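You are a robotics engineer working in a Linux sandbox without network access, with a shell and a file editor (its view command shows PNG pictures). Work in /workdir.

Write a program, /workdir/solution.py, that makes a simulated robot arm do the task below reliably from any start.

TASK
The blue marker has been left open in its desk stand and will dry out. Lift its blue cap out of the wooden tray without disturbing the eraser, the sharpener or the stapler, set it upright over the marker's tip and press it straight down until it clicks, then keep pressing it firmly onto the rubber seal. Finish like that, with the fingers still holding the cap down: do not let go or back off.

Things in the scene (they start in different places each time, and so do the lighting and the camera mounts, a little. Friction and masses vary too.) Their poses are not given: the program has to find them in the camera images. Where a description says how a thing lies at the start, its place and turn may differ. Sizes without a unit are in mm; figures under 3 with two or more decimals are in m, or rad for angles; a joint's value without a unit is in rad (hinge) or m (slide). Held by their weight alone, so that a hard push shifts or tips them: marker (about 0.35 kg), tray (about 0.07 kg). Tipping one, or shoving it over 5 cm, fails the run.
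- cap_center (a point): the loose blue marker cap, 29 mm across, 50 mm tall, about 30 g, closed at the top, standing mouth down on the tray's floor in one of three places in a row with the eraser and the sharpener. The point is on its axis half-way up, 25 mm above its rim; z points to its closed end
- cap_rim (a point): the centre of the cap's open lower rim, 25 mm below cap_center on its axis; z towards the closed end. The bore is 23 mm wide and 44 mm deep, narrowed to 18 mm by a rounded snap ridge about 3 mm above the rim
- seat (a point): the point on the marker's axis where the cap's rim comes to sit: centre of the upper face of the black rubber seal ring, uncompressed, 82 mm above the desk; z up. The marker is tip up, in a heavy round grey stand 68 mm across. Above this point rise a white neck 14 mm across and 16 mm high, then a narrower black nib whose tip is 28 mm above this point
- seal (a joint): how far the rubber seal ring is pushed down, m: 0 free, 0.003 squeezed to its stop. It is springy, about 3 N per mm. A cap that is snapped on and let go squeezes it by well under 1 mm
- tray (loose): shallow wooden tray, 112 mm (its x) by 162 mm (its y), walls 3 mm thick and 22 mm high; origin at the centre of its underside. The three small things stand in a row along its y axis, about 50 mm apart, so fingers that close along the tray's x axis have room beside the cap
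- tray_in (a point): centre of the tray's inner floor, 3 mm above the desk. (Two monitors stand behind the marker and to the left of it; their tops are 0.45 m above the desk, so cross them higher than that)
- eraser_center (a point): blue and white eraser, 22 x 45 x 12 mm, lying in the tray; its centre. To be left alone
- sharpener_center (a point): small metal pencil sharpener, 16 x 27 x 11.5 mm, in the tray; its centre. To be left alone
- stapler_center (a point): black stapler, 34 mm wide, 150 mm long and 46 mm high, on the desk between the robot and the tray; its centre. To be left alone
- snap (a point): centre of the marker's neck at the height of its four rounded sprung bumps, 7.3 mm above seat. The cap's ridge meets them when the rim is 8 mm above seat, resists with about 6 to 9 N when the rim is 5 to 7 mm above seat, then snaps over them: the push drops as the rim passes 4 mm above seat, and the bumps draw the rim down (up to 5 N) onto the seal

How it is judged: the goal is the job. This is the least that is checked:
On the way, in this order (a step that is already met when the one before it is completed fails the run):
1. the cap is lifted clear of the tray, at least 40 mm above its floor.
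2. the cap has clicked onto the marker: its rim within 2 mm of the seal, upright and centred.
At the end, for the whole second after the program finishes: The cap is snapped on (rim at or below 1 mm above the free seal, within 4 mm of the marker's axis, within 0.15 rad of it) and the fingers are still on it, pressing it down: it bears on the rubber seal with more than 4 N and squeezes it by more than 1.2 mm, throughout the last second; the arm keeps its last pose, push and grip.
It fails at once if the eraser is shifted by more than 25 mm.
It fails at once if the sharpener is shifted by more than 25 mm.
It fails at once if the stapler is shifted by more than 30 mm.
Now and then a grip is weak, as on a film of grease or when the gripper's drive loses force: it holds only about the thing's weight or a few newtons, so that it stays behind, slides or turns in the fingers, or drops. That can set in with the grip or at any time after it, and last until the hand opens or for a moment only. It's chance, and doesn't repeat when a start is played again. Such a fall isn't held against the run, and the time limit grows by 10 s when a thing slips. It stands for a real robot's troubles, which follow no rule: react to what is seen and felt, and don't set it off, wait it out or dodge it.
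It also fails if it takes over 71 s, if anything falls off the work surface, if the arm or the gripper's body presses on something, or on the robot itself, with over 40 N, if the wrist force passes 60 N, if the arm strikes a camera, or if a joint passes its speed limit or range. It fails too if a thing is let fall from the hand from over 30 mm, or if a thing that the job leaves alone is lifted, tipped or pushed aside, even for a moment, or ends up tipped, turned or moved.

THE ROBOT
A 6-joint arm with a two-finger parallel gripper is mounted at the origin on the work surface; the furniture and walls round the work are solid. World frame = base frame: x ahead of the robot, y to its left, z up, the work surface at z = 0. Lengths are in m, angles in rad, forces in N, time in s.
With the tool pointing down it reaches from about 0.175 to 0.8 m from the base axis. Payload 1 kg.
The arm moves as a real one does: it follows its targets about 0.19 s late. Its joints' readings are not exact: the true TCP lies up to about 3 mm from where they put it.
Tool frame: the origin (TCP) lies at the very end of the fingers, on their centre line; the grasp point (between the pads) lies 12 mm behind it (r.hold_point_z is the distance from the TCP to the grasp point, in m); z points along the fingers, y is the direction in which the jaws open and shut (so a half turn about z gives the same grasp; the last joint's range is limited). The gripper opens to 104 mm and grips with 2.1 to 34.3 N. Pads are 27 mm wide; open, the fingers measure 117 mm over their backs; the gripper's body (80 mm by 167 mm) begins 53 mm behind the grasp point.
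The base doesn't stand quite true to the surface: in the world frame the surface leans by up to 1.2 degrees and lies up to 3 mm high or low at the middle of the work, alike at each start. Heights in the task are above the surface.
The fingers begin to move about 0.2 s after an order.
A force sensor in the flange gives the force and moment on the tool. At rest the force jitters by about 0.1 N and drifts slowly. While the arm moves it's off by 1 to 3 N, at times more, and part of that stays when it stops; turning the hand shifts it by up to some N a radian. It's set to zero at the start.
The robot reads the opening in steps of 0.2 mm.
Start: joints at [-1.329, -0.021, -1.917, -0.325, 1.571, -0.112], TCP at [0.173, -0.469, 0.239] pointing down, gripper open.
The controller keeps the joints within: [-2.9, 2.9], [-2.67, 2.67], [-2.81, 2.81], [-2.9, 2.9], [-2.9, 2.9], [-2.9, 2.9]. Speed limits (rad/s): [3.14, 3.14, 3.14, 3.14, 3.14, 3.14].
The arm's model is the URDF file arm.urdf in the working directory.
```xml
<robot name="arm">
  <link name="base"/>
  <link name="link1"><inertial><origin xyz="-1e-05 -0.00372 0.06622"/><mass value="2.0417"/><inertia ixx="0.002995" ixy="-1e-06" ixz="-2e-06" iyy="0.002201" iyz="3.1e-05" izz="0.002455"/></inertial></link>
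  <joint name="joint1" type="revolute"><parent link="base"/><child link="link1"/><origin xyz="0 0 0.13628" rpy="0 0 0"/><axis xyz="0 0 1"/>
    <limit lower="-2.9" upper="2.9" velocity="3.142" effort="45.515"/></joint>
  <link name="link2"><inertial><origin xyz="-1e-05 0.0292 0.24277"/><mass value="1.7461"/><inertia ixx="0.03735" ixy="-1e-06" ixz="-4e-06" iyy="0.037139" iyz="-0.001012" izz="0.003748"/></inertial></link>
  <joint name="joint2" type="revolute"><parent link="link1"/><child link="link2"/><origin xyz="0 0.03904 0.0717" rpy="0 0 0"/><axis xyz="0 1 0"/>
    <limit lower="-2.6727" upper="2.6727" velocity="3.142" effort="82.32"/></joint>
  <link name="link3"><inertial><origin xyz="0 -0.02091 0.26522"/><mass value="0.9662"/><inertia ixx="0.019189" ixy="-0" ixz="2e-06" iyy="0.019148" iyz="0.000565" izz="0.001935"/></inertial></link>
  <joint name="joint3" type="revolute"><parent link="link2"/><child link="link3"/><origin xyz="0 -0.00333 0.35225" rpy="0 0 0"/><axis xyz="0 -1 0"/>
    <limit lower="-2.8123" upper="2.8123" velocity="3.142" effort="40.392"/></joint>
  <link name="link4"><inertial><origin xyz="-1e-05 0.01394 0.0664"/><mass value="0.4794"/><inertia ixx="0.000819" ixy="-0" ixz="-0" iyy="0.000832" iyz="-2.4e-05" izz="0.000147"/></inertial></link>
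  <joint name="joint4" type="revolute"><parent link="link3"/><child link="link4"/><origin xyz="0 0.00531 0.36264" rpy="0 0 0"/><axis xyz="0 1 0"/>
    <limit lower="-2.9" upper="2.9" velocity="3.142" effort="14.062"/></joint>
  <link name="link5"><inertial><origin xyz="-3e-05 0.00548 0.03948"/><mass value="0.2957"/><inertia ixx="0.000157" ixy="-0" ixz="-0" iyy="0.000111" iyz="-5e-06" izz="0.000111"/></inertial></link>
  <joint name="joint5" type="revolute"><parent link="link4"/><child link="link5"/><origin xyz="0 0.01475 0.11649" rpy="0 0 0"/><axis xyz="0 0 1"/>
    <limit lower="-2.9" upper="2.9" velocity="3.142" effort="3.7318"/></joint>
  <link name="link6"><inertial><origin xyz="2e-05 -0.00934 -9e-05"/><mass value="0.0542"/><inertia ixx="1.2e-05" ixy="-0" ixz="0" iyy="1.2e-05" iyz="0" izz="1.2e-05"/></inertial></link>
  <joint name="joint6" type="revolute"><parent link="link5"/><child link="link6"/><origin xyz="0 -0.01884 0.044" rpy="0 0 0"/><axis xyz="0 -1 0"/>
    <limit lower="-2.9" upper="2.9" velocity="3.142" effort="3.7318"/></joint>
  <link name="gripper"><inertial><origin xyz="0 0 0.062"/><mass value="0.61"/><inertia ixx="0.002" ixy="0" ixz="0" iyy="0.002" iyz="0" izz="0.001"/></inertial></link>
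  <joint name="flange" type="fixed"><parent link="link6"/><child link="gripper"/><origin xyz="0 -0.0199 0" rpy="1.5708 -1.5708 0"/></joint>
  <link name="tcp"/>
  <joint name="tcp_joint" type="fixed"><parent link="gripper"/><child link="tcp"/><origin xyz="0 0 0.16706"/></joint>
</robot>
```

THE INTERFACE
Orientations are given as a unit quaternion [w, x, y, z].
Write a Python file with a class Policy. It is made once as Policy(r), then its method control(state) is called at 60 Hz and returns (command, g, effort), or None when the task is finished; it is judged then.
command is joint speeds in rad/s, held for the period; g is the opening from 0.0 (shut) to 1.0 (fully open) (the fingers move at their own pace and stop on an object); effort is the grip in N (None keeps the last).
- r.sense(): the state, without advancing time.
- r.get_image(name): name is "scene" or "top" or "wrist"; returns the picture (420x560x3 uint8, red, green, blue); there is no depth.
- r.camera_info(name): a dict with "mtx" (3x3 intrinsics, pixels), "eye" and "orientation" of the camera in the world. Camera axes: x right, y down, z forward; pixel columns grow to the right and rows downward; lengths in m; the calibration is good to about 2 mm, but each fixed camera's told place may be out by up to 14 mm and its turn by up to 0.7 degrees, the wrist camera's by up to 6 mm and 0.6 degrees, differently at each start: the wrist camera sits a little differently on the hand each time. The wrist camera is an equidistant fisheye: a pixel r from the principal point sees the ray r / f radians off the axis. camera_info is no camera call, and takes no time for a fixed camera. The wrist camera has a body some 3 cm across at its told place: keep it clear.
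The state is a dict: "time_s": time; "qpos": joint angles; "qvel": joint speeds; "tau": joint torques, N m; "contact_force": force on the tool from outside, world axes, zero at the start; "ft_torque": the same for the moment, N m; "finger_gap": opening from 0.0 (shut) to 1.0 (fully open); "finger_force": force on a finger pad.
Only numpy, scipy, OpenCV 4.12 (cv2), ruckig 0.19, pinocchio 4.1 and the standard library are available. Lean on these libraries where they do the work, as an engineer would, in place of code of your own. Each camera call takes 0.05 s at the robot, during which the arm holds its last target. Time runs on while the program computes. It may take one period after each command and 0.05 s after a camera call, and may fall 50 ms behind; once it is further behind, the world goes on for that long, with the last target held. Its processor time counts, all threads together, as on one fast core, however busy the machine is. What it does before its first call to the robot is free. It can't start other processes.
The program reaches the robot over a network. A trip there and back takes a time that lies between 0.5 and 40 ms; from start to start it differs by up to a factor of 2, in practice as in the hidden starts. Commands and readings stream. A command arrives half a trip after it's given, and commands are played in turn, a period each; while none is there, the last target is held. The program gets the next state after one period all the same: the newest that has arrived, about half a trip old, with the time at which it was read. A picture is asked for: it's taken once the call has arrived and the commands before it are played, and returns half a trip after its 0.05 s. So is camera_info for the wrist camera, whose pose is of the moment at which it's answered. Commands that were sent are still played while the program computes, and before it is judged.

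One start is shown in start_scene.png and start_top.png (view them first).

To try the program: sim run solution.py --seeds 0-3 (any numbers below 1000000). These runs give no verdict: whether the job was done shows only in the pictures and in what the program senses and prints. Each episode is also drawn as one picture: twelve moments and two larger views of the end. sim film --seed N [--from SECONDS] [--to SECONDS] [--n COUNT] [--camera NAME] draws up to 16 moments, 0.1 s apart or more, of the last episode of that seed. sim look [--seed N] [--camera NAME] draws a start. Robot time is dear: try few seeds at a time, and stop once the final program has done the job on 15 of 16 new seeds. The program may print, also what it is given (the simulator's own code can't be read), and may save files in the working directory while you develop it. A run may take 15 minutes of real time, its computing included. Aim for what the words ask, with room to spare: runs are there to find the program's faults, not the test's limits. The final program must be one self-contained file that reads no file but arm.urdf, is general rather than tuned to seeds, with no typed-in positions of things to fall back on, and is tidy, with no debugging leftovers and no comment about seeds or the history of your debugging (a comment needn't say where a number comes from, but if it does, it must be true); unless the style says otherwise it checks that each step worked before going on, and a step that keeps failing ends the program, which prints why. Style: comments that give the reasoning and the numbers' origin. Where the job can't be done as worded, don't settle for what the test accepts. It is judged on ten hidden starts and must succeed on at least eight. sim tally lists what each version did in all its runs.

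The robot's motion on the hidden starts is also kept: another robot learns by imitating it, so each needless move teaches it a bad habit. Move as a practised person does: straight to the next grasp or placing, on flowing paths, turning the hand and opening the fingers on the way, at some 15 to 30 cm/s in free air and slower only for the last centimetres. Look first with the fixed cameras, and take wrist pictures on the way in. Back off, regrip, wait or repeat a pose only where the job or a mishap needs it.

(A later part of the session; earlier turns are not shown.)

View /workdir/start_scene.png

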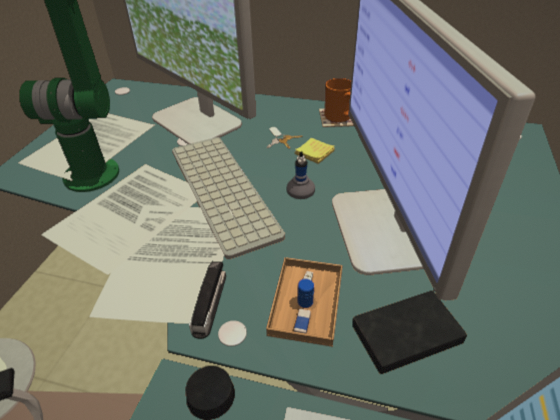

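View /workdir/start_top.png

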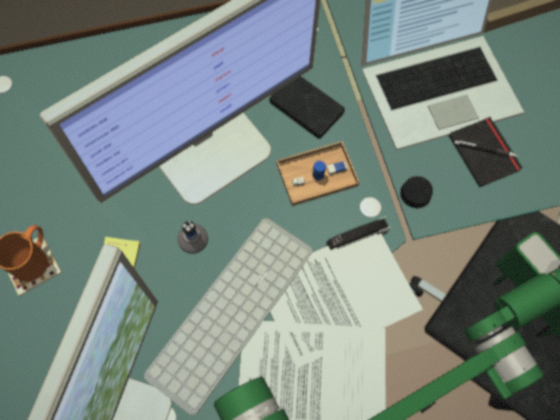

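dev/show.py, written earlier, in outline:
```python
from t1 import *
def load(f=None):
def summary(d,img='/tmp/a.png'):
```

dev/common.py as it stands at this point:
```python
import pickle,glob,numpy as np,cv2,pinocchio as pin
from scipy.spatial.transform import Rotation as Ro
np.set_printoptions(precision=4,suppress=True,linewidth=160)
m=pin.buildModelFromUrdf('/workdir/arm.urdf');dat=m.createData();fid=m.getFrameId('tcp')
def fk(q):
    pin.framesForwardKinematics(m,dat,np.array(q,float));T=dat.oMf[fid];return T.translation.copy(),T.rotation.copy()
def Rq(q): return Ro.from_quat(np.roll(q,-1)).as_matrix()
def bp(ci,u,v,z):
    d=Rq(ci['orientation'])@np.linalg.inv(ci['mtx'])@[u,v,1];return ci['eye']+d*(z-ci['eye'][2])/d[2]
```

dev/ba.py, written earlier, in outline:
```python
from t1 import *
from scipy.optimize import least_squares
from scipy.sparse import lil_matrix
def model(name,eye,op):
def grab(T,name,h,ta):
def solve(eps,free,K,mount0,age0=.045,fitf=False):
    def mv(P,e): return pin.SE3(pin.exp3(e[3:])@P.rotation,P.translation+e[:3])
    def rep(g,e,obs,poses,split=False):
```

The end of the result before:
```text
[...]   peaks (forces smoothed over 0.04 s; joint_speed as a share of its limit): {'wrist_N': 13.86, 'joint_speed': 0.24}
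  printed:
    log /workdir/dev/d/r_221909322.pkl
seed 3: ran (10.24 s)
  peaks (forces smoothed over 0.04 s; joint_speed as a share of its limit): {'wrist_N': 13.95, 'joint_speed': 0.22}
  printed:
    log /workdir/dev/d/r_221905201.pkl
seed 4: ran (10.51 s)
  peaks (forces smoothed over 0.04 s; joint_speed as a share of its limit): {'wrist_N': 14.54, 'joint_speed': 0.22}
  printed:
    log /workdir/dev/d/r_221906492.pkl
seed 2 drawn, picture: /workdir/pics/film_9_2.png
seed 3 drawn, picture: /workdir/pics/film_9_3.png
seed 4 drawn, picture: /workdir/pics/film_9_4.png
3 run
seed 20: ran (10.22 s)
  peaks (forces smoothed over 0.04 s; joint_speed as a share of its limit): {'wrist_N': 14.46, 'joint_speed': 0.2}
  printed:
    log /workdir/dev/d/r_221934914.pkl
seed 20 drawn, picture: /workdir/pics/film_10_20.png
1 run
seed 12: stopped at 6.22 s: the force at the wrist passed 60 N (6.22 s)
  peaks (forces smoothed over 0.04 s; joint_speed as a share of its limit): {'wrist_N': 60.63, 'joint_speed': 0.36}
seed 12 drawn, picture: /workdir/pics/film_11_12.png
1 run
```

```bash
cd /workdir/dev; python show.py d/r_221934914.pkl 5 5.5; for f in d/r_22190*; do python -c "
from show import *
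d=load('$f');summary(d,'/tmp/b.png');trace(d,30,7)" | grep -v fingers; done; sim film --seed 12 --from 4.6 --to 6.2 --n 8 --camera top
```

View /workdir/pics/film_11_12.png

View /workdir/pics/film_10_20.png

```text
0 0.12 v0.00 fingers True 1.0 [  72.2  -24.1 -145.5] [-15.8  -0. ] [0.6 0.8 0.5 3.8 4.7] 7
1 1.81 v0.28 cap True 1.0 [ 576.4 -239.     2.2] [-0.  -0.2] [ 1.7  1.4  1.3 10.9  7.1] 6
1 1.81 v0.28 fingers True 1.0 [  72.2  -24.2 -145.6] [-15.8   0. ] [0.6 0.7 0.4 3.4 4.4] 4
2 2.21 v0.24 cap True 1.0 [ 573.6 -240.     2.3] [ 0.  -0.4] [0.7 1.  0.9 9.3 5.1] 4
3 2.68 v0.12 cap True 0.94 [ 572.5 -242.3    4.3] [ 0.1 -0.6] [0.3 0.5 0.6 7.9 4.3] 2
4 4.99 v0.26 cap True 0.98 [18.6  0.2 20.1] [-27.9   0. ] [ 0.2  0.1  0.4  3.  12.3] 4
4 4.99 v0.26 marker True 1.0 [439.2 143.7  -0.2] [-0.  -0.1] [ 1.8  3.5  3.9 11.8 11.6] 4
5 5.53 v0.16 cap True 0.92 [18.7  0.1 19.9] [-27.9   0. ] [ 0.2  0.1  0.4  2.9 11.9] 4
5 5.53 v0.16 marker True 0.97 [441.1 140.    4.4] [ 0.3 -0.6] [0.7 1.  1.4 5.8 5.2] 8
6 6.03 v0.06 cap True 1.0 [18.8  0.1 19.7] [-27.8  -0. ] [ 0.2  0.1  0.3  2.9 11.5] 3
6 6.03 v0.06 marker True 0.96 [441.3 139.6   5.3] [ 0.5 -0.9] [0.5 0.5 1.  4.2 3.9] 8
7 8.92 v0.00 cap True 0.9 [18.8  0.1 19.6] [-27.8  -0. ] [ 0.2  0.1  0.3  2.9 11.2] 7
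5.60 [436.3 149.3 169.4] [  9.8 -12.3   1.3] rim 57.8 [-0.2 -2.8  3.1] gap 28.4 ff 30.0
5.68 [436.5 148.9 164.5] [ 5.3 -5.9  6.2] rim 57.9 [-0.3 -2.5  3.4] gap 28.4 ff 30.0
5.77 [436.8 148.3 159.5] [ 2.4 -2.   9.5] rim 56.1 [ 0.3 -2.6  3.9] gap 28.4 ff 30.0
5.85 [437.  147.8 154.5] [ 0.9 -0.2 11.7] rim 53.3 [-0.1 -2.3  3.1] gap 28.4 ff 30.0
5.93 [437.3 147.3 149.5] [ 0.3  0.6 12.6] rim 49.3 [ 0.6 -2.7  3.1] gap 28.4 ff 30.0
6.08 [437.4 147.  145.7] [-0.1  0.8  8.2] rim 40.2 [ 0.3 -2.6  3. ] gap 28.4 ff 30.0
6.16 [437.5 146.9 144.2] [-0.1  0.9  6.2] rim 36.7 [ 0.  -2.1  3.9] gap 28.4 ff 30.0
6.24 [437.5 146.8 142.4] [-0.1  0.9  5.3] rim 33.9 [ 0.6 -2.2  3.9] gap 28.4 ff 30.0
6.33 [437.6 146.7 140.6] [-0.   0.8  4.8] rim 31.7 [ 0.1 -2.3  3.9] gap 28.4 ff 30.0
6.41 [437.7 146.5 138.8] [0.  0.7 4.6] rim 29.7 [ 0.4 -2.2  3.5] gap 28.4 ff 30.0
6.49 [437.7 146.4 136.9] [0.  0.6 4.6] rim 27.8 [ 0.3 -2.8  3.4] gap 28.4 ff 30.0
6.58 [437.8 146.2 135.1] [0.  0.6 4.5] rim 25.9 [-0.1 -3.   2.8] gap 28.4 ff 30.0
6.66 [437.9 146.  133.2] [0.  0.5 4.5] rim 24.1 [ 0.  -2.2  3.3] gap 28.4 ff 30.0
6.74 [438.  145.8 131.4] [0.  0.5 4.5] rim 22.2 [ 0.4 -1.8  3.1] gap 28.4 ff 30.0
6.83 [438.1 145.6 129.6] [-0.   0.6  4.5] rim 20.4 [ 0.1 -2.   3.3] gap 28.4 ff 30.0
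6.91 [438.2 145.3 127.7] [-0.   0.6  4.5] rim 18.5 [ 0.5 -2.8  3.1] gap 28.4 ff 30.0
6.99 [438.3 145.1 125.9] [-0.   0.6  4.5] rim 16.7 [-0.1 -2.5  3.7] gap 28.4 ff 30.0
7.08 [438.4 144.9 124.1] [-0.   0.6  4.4] rim 14.9 [ 0.3 -2.2  2.9] gap 28.4 ff 30.0
7.16 [438.5 144.6 122.3] [-0.1  0.6  4.4] rim 13.0 [ 0.5 -2.7  3.5] gap 28.4 ff 30.0
7.24 [438.6 144.4 120.4] [-0.1  0.6  4.5] rim 11.2 [ 0.5 -2.4  3.2] gap 28.4 ff 30.0
7.33 [438.8 144.1 118.6] [-0.1  0.6  4.5] rim 9.4 [ 0.  -2.9  2.9] gap 28.4 ff 30.0
7.41 [438.9 143.9 116.8] [0.  1.1 4.8] rim 7.9 [-1.4 -2.3  6.3] gap 28.4 ff 30.0
7.49 [439.  143.7 115.2] [0.8 1.5 5.6] rim 7.1 [-1.3 -3.   8.7] gap 28.4 ff 30.0
7.58 [439.1 143.5 113.8] [1.7 1.8 6.3] rim 6.4 [-1.5 -3.  10.7] gap 28.4 ff 30.0
7.66 [439.1 143.3 112.5] [2.2 1.9 6.6] rim 5.4 [-1.5 -2.5 10.8] gap 28.4 ff 30.0
7.74 [439.2 143.1 111.2] [1.9 1.9 5.9] rim 3.4 [ 0.7 -1.2  5.6] gap 28.4 ff 30.0
7.83 [439.2 142.9 110. ] [-0.3 -0.4  2.6] rim -1.1 [-0.5 -1.8  4.7] gap 28.4 ff 30.0
7.91 [439.2 142.8 108.9] [ 0.5 -0.4  3. ] rim -1.8 [-0.7 -2.5  6.9] gap 28.4 ff 30.0
7.99 [439.2 142.7 108. ] [ 1.  -0.1  3.4] rim -2.3 [-0.8 -3.2  8.7] gap 28.4 ff 30.0
8.07 [439.2 142.6 107.1] [1.6 0.2 3.9] rim -2.7 [-1.5 -2.7  9.6] gap 28.4 ff 30.0
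8.16 [439.2 142.6 106.4] [1.9 0.3 4. ] rim -3.3 [-1.6 -2.8 11.3] gap 28.4 ff 30.0
8.24 [439.2 142.5 105.8] [2.4 0.5 4.3] rim -3.5 [-2.  -3.3 12.7] gap 28.4 ff 30.0
8.32 [439.2 142.5 105.3] [3.  0.7 4.8] rim -3.5 [-2.7 -2.9 14.1] gap 28.4 ff 30.0
8.41 [439.1 142.5 105. ] [3.5 0.9 5.1] rim -3.6 [-2.6 -3.7 15.1] gap 28.4 ff 30.0
8.49 [439.1 142.5 104.7] [3.9 1.  5.4] rim -3.6 [-2.9 -3.3 16. ] gap 28.4 ff 30.0
8.57 [439.1 142.5 104.7] [4.2 1.1 5.4] rim -3.6 [-3.2 -3.7 16.6] gap 28.4 ff 30.0
8.66 [439.1 142.5 104.7] [4.3 1.1 5.4] rim -3.6 [-3.1 -3.4 17.1] gap 28.4 ff 30.0
8.74 [439.1 142.5 104.7] [4.4 1.1 5.4] rim -3.6 [-3.4 -3.5 17.2] gap 28.4 ff 30.0
8.82 [439.1 142.5 104.7] [4.5 1.2 5.4] rim -3.6 [-3.  -3.8 17.5] gap 28.4 ff 30.0
1 1.84 v0.27 cap True 1.0 [ 603.2 -282.7    0.1] [-0.2 -0.1] [ 1.7  1.5  1.5 10.7  8.7] 6
2 2.26 v0.24 cap True 0.97 [ 600.5 -283.4    0.9] [-0.2 -0. ] [0.7 1.  1.  9.8 5.7] 7
3 2.74 v0.12 cap True 0.97 [ 598.3 -285.9    3.4] [-0.2 -0.3] [0.2 0.5 0.6 8.6 4. ] 4
4 4.93 v0.26 cap True 0.92 [18.2  0.3 18.6] [-28.1   0. ] [ 0.2  0.1  0.4  3.  12.7] 2
4 4.93 v0.26 marker False 0 [520.4  66.6   0. ] [0. 0.] [15. 15.  5. 12. 12.] 4
4 4.93 v0.26 marker False 0 [520.4  66.6   0. ] [0. 0.] [19.2 19.2  6.4 23.3 23.3] 4
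5 5.53 v0.15 cap True 0.97 [18.3  0.3 18.3] [-27.9   0. ] [ 0.2  0.1  0.4  3.  12.3] 3
5 5.53 v0.15 marker True 0.91 [520.3  72.9   2.1] [ 0.2 -0.4] [0.6 1.2 1.5 6.9 4.8] 12
6 6.07 v0.06 cap True 0.92 [18.3  0.2 18.2] [-27.8   0. ] [ 0.2  0.1  0.3  2.9 12. ] 6
6 6.07 v0.06 marker True 0.95 [520.4  72.7   2.7] [ 0.2 -0.7] [0.4 0.5 1.  4.8 3.4] 8
7 8.94 v0.00 cap True 0.92 [18.5  0.2 18.1] [-27.8   0. ] [ 0.2  0.1  0.3  2.9 11.8] 3
7.50 [518.5  79.2 111.8] [2.  0.1 6.3] rim 8.6 [-1.4 -1.2  6.6] gap 28.0 ff 30.0
8.00 [518.   79.9 104.9] [ 1.7 -0.7  4. ] rim -0.7 [-1.6 -0.6  6.1] gap 28.0 ff 30.0
8.50 [517.7  80.1 101.8] [ 4.2 -0.5  5.9] rim -1.8 [-3.2 -1.5 12.5] gap 28.0 ff 30.0
1 1.78 v0.27 cap True 0.94 [ 594.8 -308.6    1.3] [ 0. -0.] [ 1.7  1.4  1.4 10.4  7.9] 8
2 2.2 v0.24 cap True 1.0 [ 593.8 -309.7    2.1] [ 0.  -0.2] [0.8 0.9 1.  9.4 5.5] 4
3 2.67 v0.12 cap True 0.94 [ 592.8 -310.5    3.5] [ 0.  -0.4] [0.2 0.5 0.6 8.1 4.2] 5
4 5.25 v0.26 cap True 0.95 [18.9  0.2 20.4] [-28.2   0. ] [ 0.2  0.1  0.5  3.  12.4] 4
4 5.25 v0.26 marker True 1.0 [479.9 141.    1.8] [-0. -0.] [ 1.   2.2  2.2 11.6 10.1] 8
5 5.73 v0.15 cap True 0.95 [19.   0.2 20.2] [-28.2   0. ] [ 0.2  0.1  0.4  2.9 12. ] 7
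5 5.73 v0.15 marker True 0.96 [480.7 138.7   3.7] [ 0.1 -0.8] [0.6 1.  1.3 5.8 4.9] 4
6 6.28 v0.06 cap True 1.0 [19.   0.2 20.1] [-28.2   0. ] [ 0.2  0.1  0.4  2.9 11.6] 4
6 6.28 v0.06 marker True 0.93 [480.7 138.3   4. ] [ 0.3 -0.8] [0.5 0.5 0.9 4.3 3.8] 8
7 9.2 v0.00 cap True 0.92 [19.1  0.1 20. ] [-28.2   0. ] [ 0.2  0.1  0.4  2.9 11.4] 4
7.03 [477.9 143.9 130.3] [0.2 0.5 4.6] rim 22.0 [ 1.  -1.5 -0.7] gap 28.2 ff 30.0
7.53 [478.  142.8 119.4] [0.2 0.5 4.6] rim 11.1 [ 1.1 -1.3 -0.8] gap 28.2 ff 30.0
8.03 [477.9 141.9 110.8] [2.1 1.9 6. ] rim 3.9 [2.  0.7 1.6] gap 28.2 ff 30.0
8.53 [477.6 141.3 105.7] [2.4 0.7 4.5] rim -2.6 [-1.9 -2.3  8.6] gap 28.2 ff 30.0
9.03 [477.5 141.2 104.7] [4.1 1.2 5.5] rim -2.7 [-2.5 -2.8 13.2] gap 28.2 ff 30.0
1 1.68 v0.28 cap True 1.0 [ 569.9 -262.9   -2.7] [0.1 0.2] [ 1.7  1.7  1.6 10.9  9. ] 7
2 2.11 v0.24 cap True 1.0 [ 568.  -263.8   -0.9] [0.2 0.4] [ 0.8  1.   1.1 10.   6. ] 4
3 2.57 v0.12 cap True 0.97 [ 566.  -266.     2.2] [0.1 0.1] [0.2 0.5 0.6 9.  4.3] 4
4 4.91 v0.26 cap True 0.87 [19.2  0.2 17.9] [-28.4   0. ] [ 0.2  0.1  0.5  3.  13. ] 1
4 4.91 v0.26 marker True 1.0 [524.5 117.2   0.5] [-0.1 -0. ] [ 0.8  2.6  2.5 11.7 10.4] 8
5 5.45 v0.15 cap True 0.9 [19.4  0.3 17.3] [-28.2   0. ] [ 0.2  0.1  0.4  3.  12.7] 4
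5 5.45 v0.15 marker True 0.97 [525.1 113.3   3.4] [ 0.1 -0.8] [0.5 1.1 1.2 6.3 4. ] 8
6 5.97 v0.06 cap True 1.0 [19.5  0.2 17.1] [-28.1   0. ] [ 0.2  0.1  0.3  2.9 12.3] 3
6 5.97 v0.06 marker True 0.93 [525.5 111.5   4.8] [ 0.3 -1.2] [0.4 0.5 0.9 4.7 3.1] 8
7 8.97 v0.00 cap True 0.7 [19.7  0.2 16.9] [-28.   0.] [ 0.2  0.1  0.3  2.9 12.1] 5
7.47 [523.8 117.9 111.7] [1.7 1.7 6.4] rim 6.8 [-2.1 -1.1  5.4] gap 27.6 ff 30.0
7.97 [523.6 116.9 104.9] [1.3 0.2 3.8] rim -2.5 [-1.7 -1.4  5. ] gap 27.6 ff 30.0
8.47 [523.3 116.5 101.7] [3.8 1.  6. ] rim -3.6 [-2.6 -1.5 11.2] gap 27.6 ff 30.0
picture: /workdir/dev/pics/part_0_12.png
```

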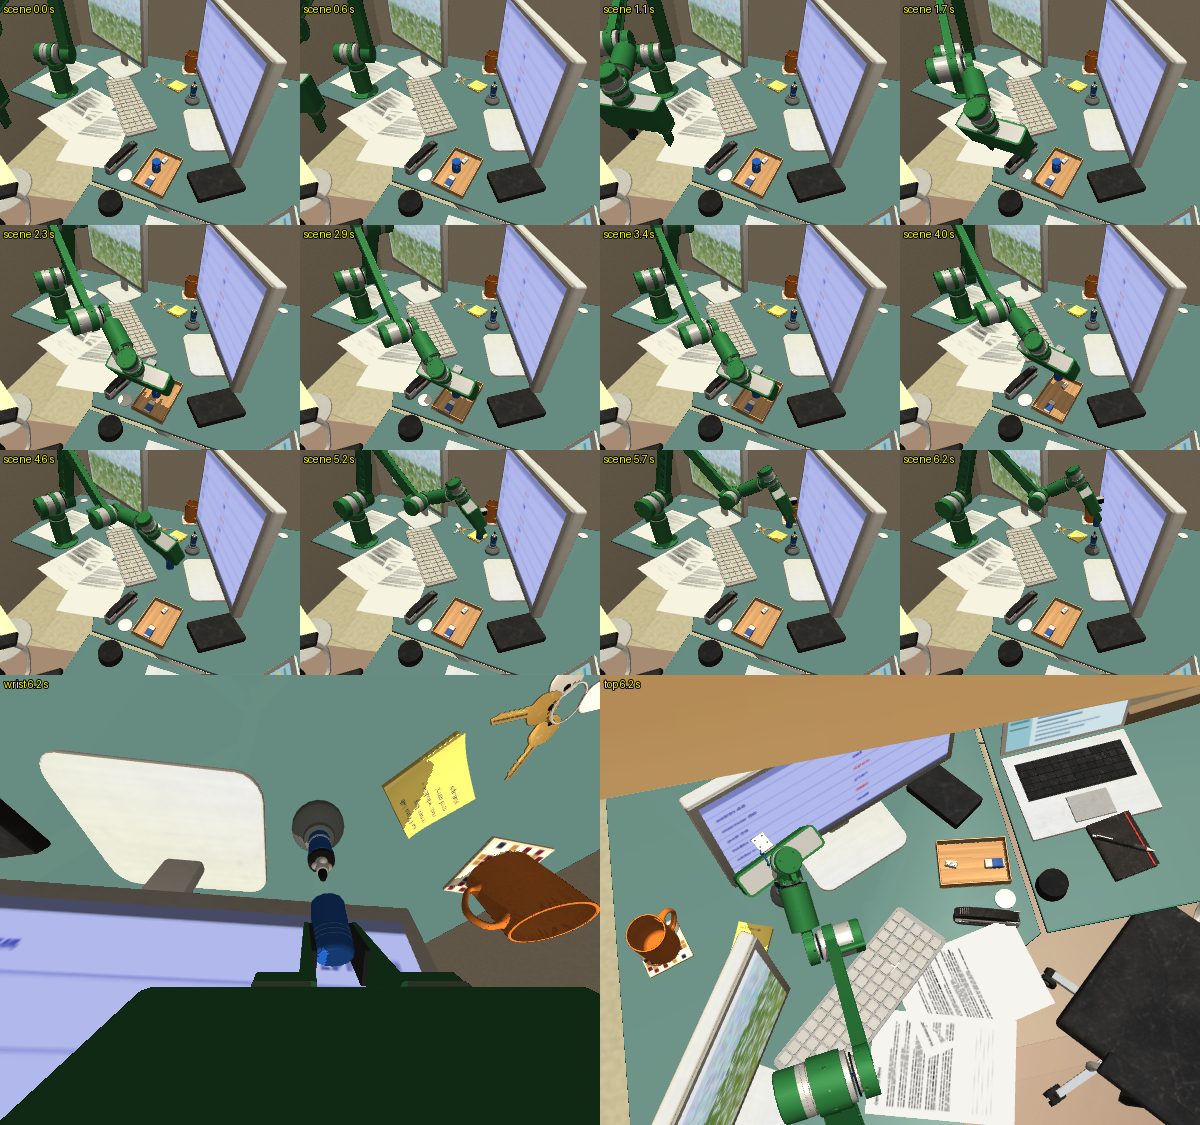

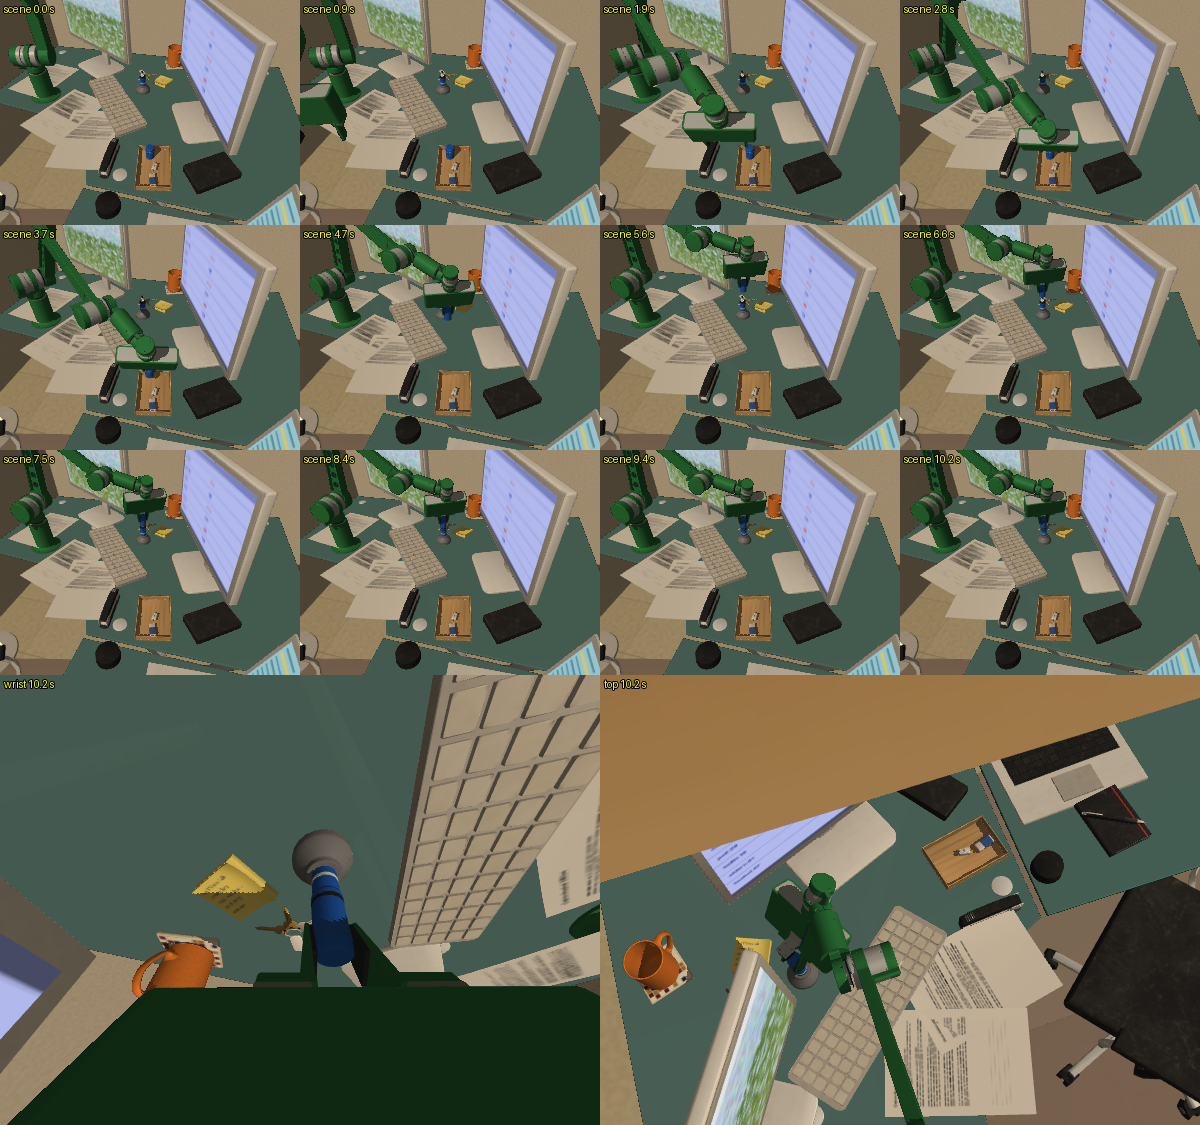

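```bash
cd /workdir; sim film --seed 12 --from 5.9 --to 6.2 --n 4 --camera scene; sim film --seed 12 --from 5.9 --to 6.2 --n 4 --camera top; cd dev; python -c "
from common import *
d=pickle.load(open(glob.glob('d/p2*')[0],'rb'))
r=lambda a,k:cv2.resize(a,None,fx=k,fy=k,interpolation=cv2.INTER_CUBIC)
a=cv2.imread('../pics/film_11_12.png')
cv2.imwrite('/tmp/a.png',np.vstack([np.hstack([r(d['pics'][-2]['im'][20:220,170:370,::-1],4),r(d['pics'][-1]['im'][110:310,130:330,::-1],4)]),np.hstack([r(a[790:990,700:900],4),r(a[450:550,1030:1130],8)])]))
print(d['pics'][-1]['after']['qpos'])"
```

View /tmp/a.png

```text
picture: /workdir/pics/part_0_12.png
picture: /workdir/pics/part_1_12.png
[-0.2224  0.1763 -2.0286 -0.5169  2.0762  1.3149]
```

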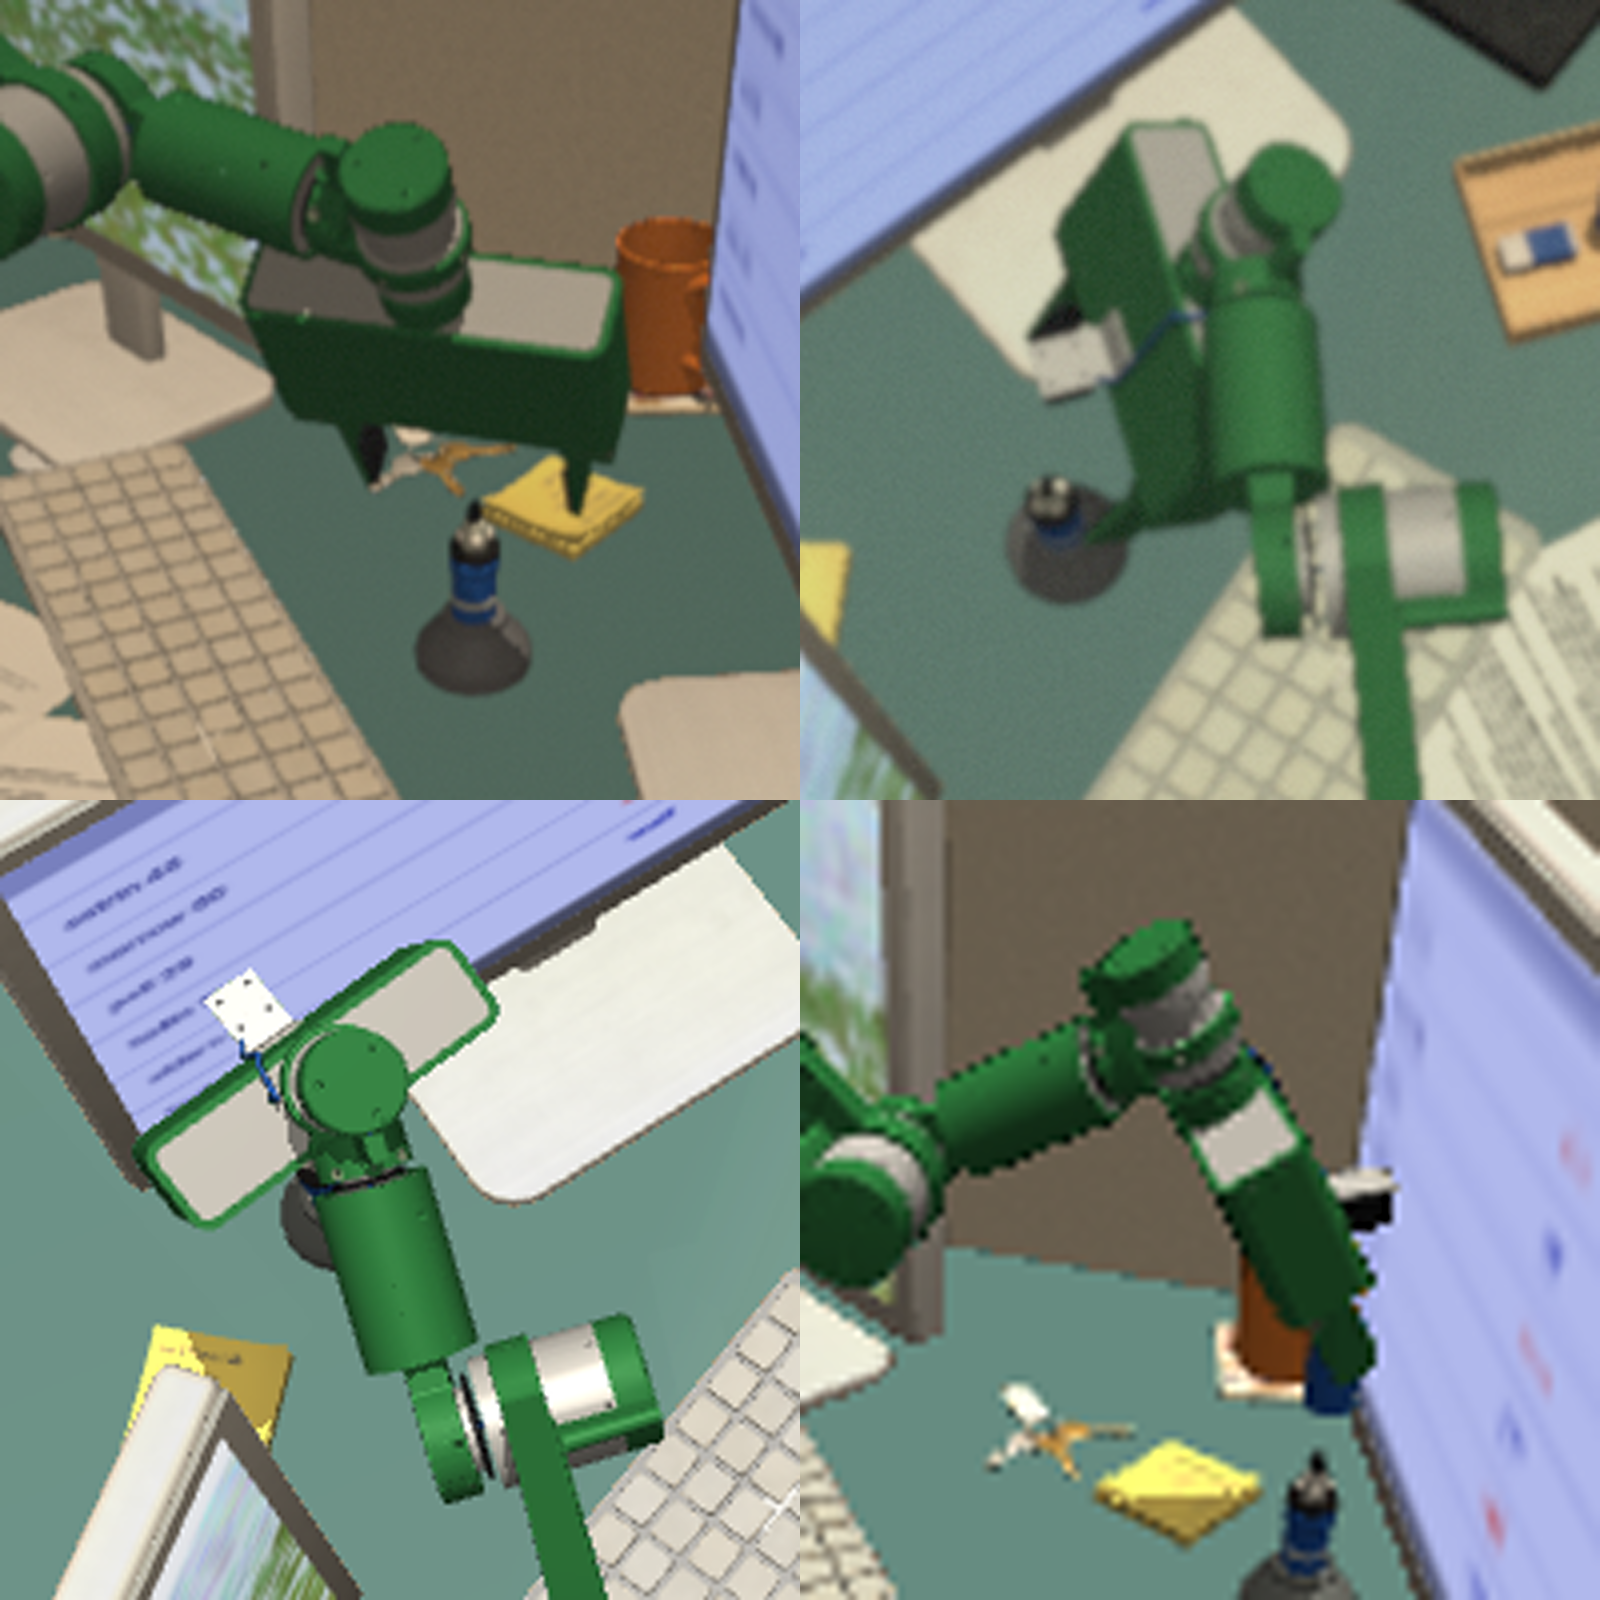

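```bash
cd /workdir; sim film --seed 12 --from 5.4 --to 6.2 --n 9 --camera wrist
```

View /workdir/pics/part_0_12.png

View /workdir/pics/part_2_12.png

```text
picture: /workdir/pics/part_2_12.png
```

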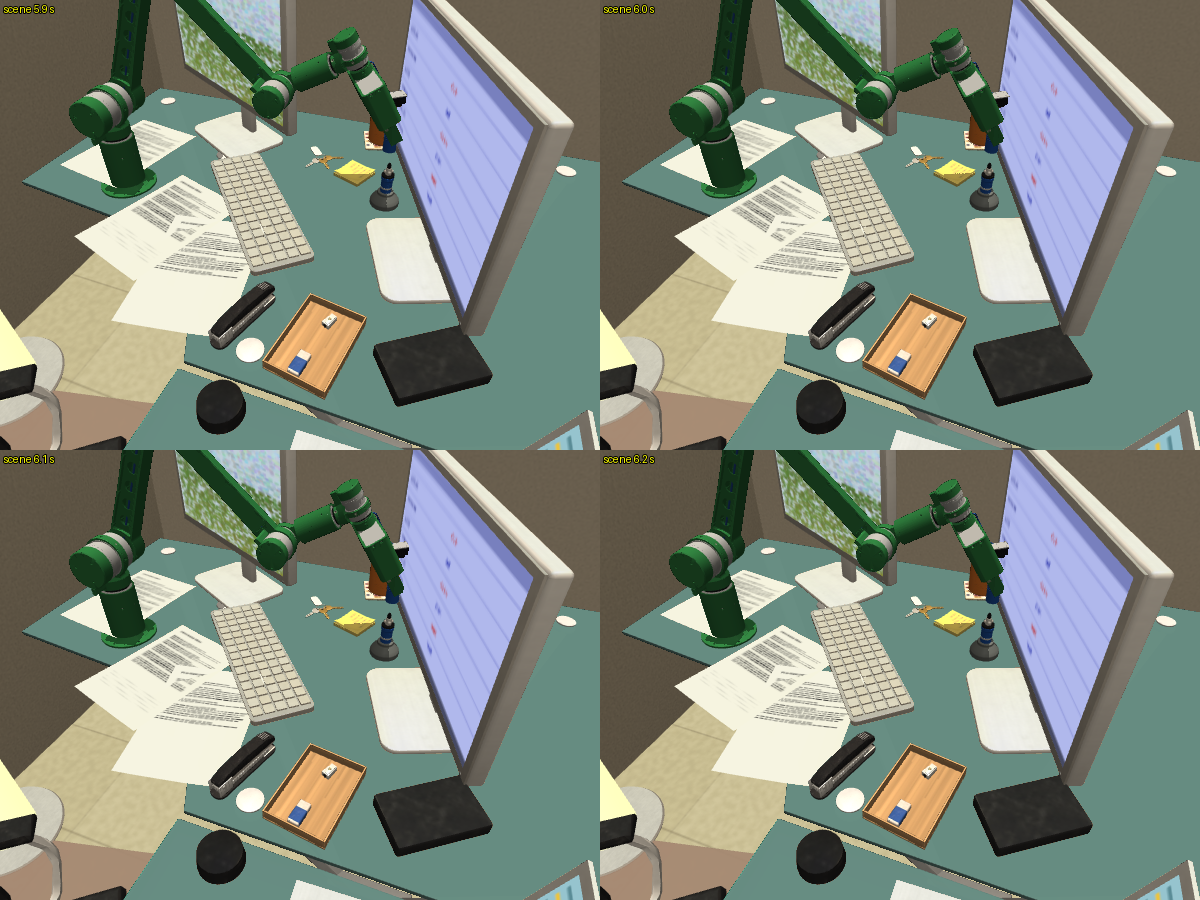

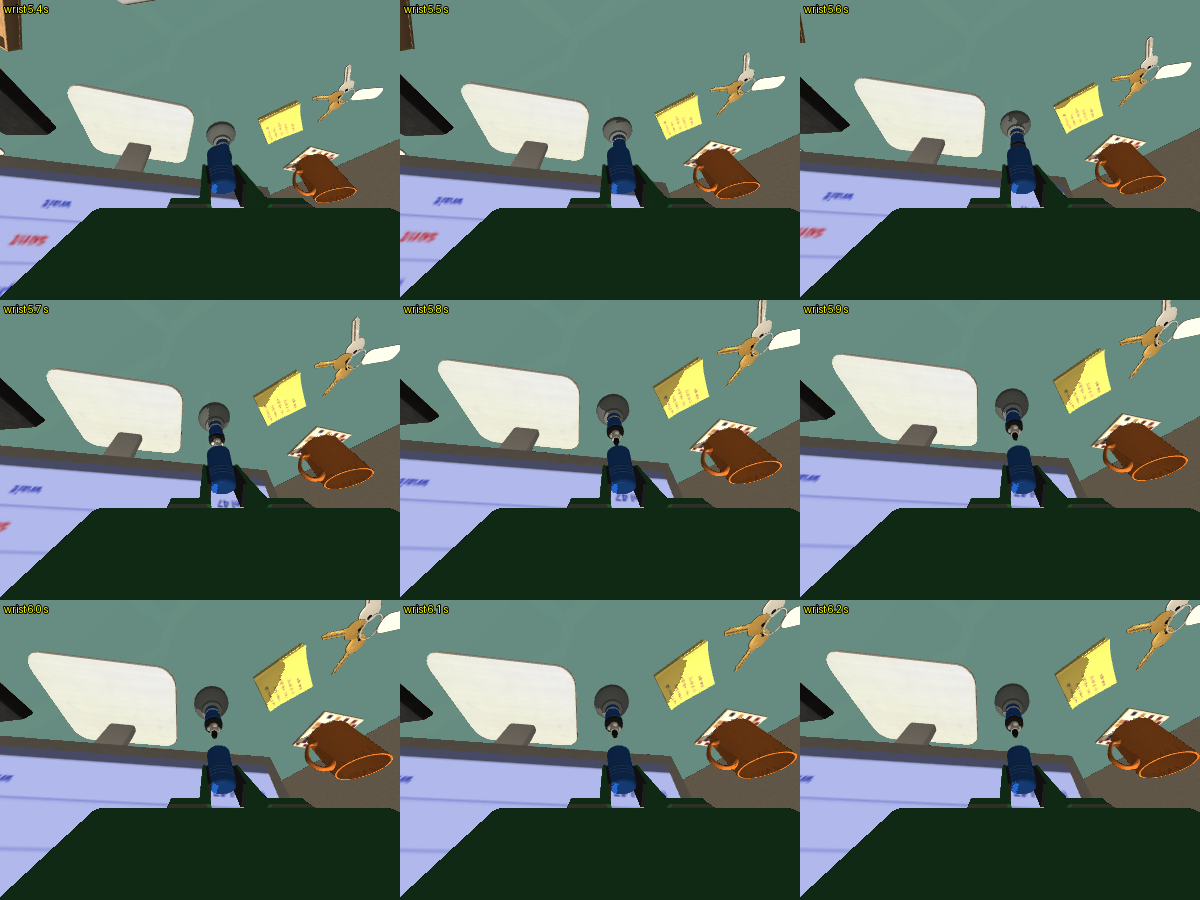

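```bash
cd /workdir/dev; cat > ba2.py <<'E'
from ba import *
eps=[]
for f in sorted(glob.glob('d/r_*'))[int(sys.argv[1]):]:
    d=pickle.load(open(f,'rb'));obs=[];poses={};ci=d['ci_wrist'];m0=se(d['pics'][0]['before']['qpos']).inverse()*S.camera_pose(ci)
    for m in d['meas']:
        if not m['ok'] or m['pic']>6: continue
        p=d['pics'][m['pic']];b,a=p['before'],p['after'];h=H([b['time_s'],a['time_s']],[b['qpos'],a['qpos']],[b['qvel'],a['qvel']])
        T=S.Tracker(ci['mtx'],m0);T.poses={k:pin.SE3(v) for k,v in m['poses'].items()};T.held=m['held'];T.opening=m['opening'];T.rgb=p['im'].astype('f4')
        o=grab(T,m['name'],h,a['time_s']);obs.append(o);poses['mount']=T.poses['mount']
        if m['name']!='fingers': poses[o['name']]=T.poses[m['name']]
    eps.append((obs,poses))
free=[k for k in S.SHAPE if k not in sys.argv[2].split(',')]
solve(eps,free,ci['mtx'],m0,.05,len(sys.argv)>3)
E
time python ba2.py 0 stand_z,stand_r;  python ba2.py 0 stand_z,stand_r f | head -1
```

```text
{'pad_x': (0.01065, 0.71), 'pad_z': (0.00241, 0.95), 'cap_r': (0.0139, 0.03), 'cap_rim_r': (0.01361, 0.07), 'cap_top_r': (0.01258, 0.13), 'cap_top_z': (0.04814, 0.17), 'barrel_r': (0.01282, 0.05), 'barrel_z': (0.0358, 0.2), 'band_hi': (0.05102, 0.27), 'collar_r': (0.01411, 0.06), 'collar_z': (0.07775, 0.4), 'nib_r': (0.00411, 0.06), 'nib_z': (0.09923, 0.43)} age 0.05121091452904881 K [-0.  0. -0.]
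0 mount [3.6196 4.3913 4.6122] [-0.0215  0.1269  0.0978]
    cap [ 598.7913 -291.3725    1.9599] [-0.064   0.2369] filter diff [ 0.2726 -4.403  -1.2921]
    held [23.738  -0.444  18.6028] [-26.2131  -0.2211] filter diff [ 4.329  -0.5618 -0.1866]
    marker [506.6308  67.8212  -0.4079] [ 0.3533 -1.3403] filter diff [ 0.0941  0.0199 -5.0071]
    [('f', 0.17), ('f', 0.17), ('c', 0.17), ('c', 0.18), ('c', 0.14), ('h', 0.15), ('m', 0.18), ('h', 0.13), ('m', 0.13), ('h', 0.14), ('m', 0.14)]
1 mount [ 0.3464 -2.1129  6.7389] [-0.7588  0.2608 -0.2148]
    cap [ 598.1975 -290.3951    2.0577] [ 0.2178 -0.8831] filter diff [-0.0821 -4.5206 -1.3505]
    held [22.5451 -0.4609 18.0008] [-25.1295  -0.8555] filter diff [ 4.2117 -0.6943 -0.2091]
    marker [519.4327  72.267   -3.4998] [ 0.5073 -0.4371] filter diff [-0.9698 -0.4344 -6.1832]
    [('f', 0.17), ('c', 0.25), ('f', 0.08), ('c', 0.26), ('c', 0.17), ('h', 0.19), ('h', 0.16), ('m', 0.21), ('h', 0.14), ('m', 0.14)]
2 mount [ 0.4313  0.6882 -1.1118] [0.002  0.0332 0.3519]
    cap [ 592.8705 -315.2042    2.2519] [0.0179 0.37  ] filter diff [ 0.0446 -4.6811 -1.2241]
    held [23.5435 -0.4155 20.1982] [-28.5464   0.0606] filter diff [ 4.5146 -0.5788  0.0598]
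    marker [481.2218 137.828   -0.0349] [ 0.4427 -1.2511] filter diff [ 0.5522 -0.4317 -4.0247]
    [('f', 0.12), ('c', 0.2), ('f', 0.13), ('c', 0.16), ('c', 0.21), ('h', 0.13), ('m', 0.14), ('h', 0.13), ('m', 0.17), ('h', 0.14), ('m', 0.22)]
3 mount [ 5.8474 -0.7845  3.5089] [ 0.1276 -0.0358 -0.3391]
    cap [ 565.8274 -271.7128    1.7488] [0.2473 0.0094] filter diff [-0.206  -5.7331 -0.4076]
    held [24.0798 -0.4124 16.768 ] [-26.8451  -0.7446] filter diff [ 4.5977 -0.6495 -0.2973]
    marker [525.6902 110.4515   2.2609] [ 0.7547 -1.8575] filter diff [ 0.2178 -1.07   -2.5103]
    [('f', 0.12), ('c', 0.21), ('f', 0.13), ('c', 0.24), ('c', 0.27), ('h', 0.27), ('m', 0.12), ('h', 0.14), ('m', 0.23), ('h', 0.16), ('m', 0.21)]
4 mount [ 0.7424 -1.3419  6.2481] [-0.574   0.2752  0.0818]
    cap [ 573.8428 -246.8044    3.4203] [ 0.7049 -1.578 ] filter diff [ 1.3767 -4.4749 -0.8812]
    held [23.1908 -0.3663 20.2704] [-27.7744  -0.6111] filter diff [ 4.3948 -0.4758  0.5456]
    marker [440.0223 139.1604  -0.6261] [ 0.9267 -0.7353] filter diff [-1.2331 -0.4331 -5.9435]
    [('f', 0.24), ('c', 0.11), ('f', 0.14), ('c', 0.18), ('c', 0.16), ('h', 0.1), ('m', 0.17), ('h', 0.11), ('m', 0.17), ('h', 0.08), ('m', 0.2)]
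('cap', 0) 300 [0.01 0.22]
('cap', 1) 190 [-0.01  0.21]
('cap', 2) 229 [0.05 0.4 ]
('cap', 3) 236 [0.06 0.34]
('fingers', 0) 100 [-0.03  0.26]
('fingers', 1) 100 [0.02 0.23]
('fingers', 2) 100 [-0.    0.16]
('fingers', 3) 100 [0.03 0.2 ]
('held', 0) 300 [0.01 0.23]
('held', 1) 153 [0.   0.17]
('held', 2) 84 [-0.02  0.16]
('held', 3) 50 [-0.18  0.24]
('marker', 0) 402 [0.   0.25]
('marker', 1) 112 [0.02 0.25]
('marker', 2) 111 [0.01 0.3 ]
('marker', 3) 140 [0.03 0.25]
('marker', 4) 70 [-0.04  0.43]
('marker', 5) 77 [-0.04  0.42]
('marker', 6) 60 [0.03 0.25]
('marker', 7) 60 [0.01 0.2 ]
('marker', 8) 39 [0.02 0.22]
('marker', 9) 18 [-0.1   0.21]
('marker', 10) 19 [-0.1   0.21]
{'pad_x': (0.01152, 0.9), 'pad_z': (0.00116, 1.08), 'cap_r': (0.01388, 0.03), 'cap_rim_r': (0.0136, 0.07), 'cap_top_r': (0.01259, 0.13), 'cap_top_z': (0.04803, 0.18), 'barrel_r': (0.01282, 0.05), 'barrel_z': (0.03583, 0.2), 'band_hi': (0.05102, 0.27), 'collar_r': (0.01412, 0.06), 'collar_z': (0.07772, 0.4), 'nib_r': (0.00411, 0.06), 'nib_z': (0.09918, 0.43)} age 0.05087037073305997 K [-0.5422  1.2179 -1.3144]

real	0m4.101s
user	0m6.194s
sys	0m0.075s
```

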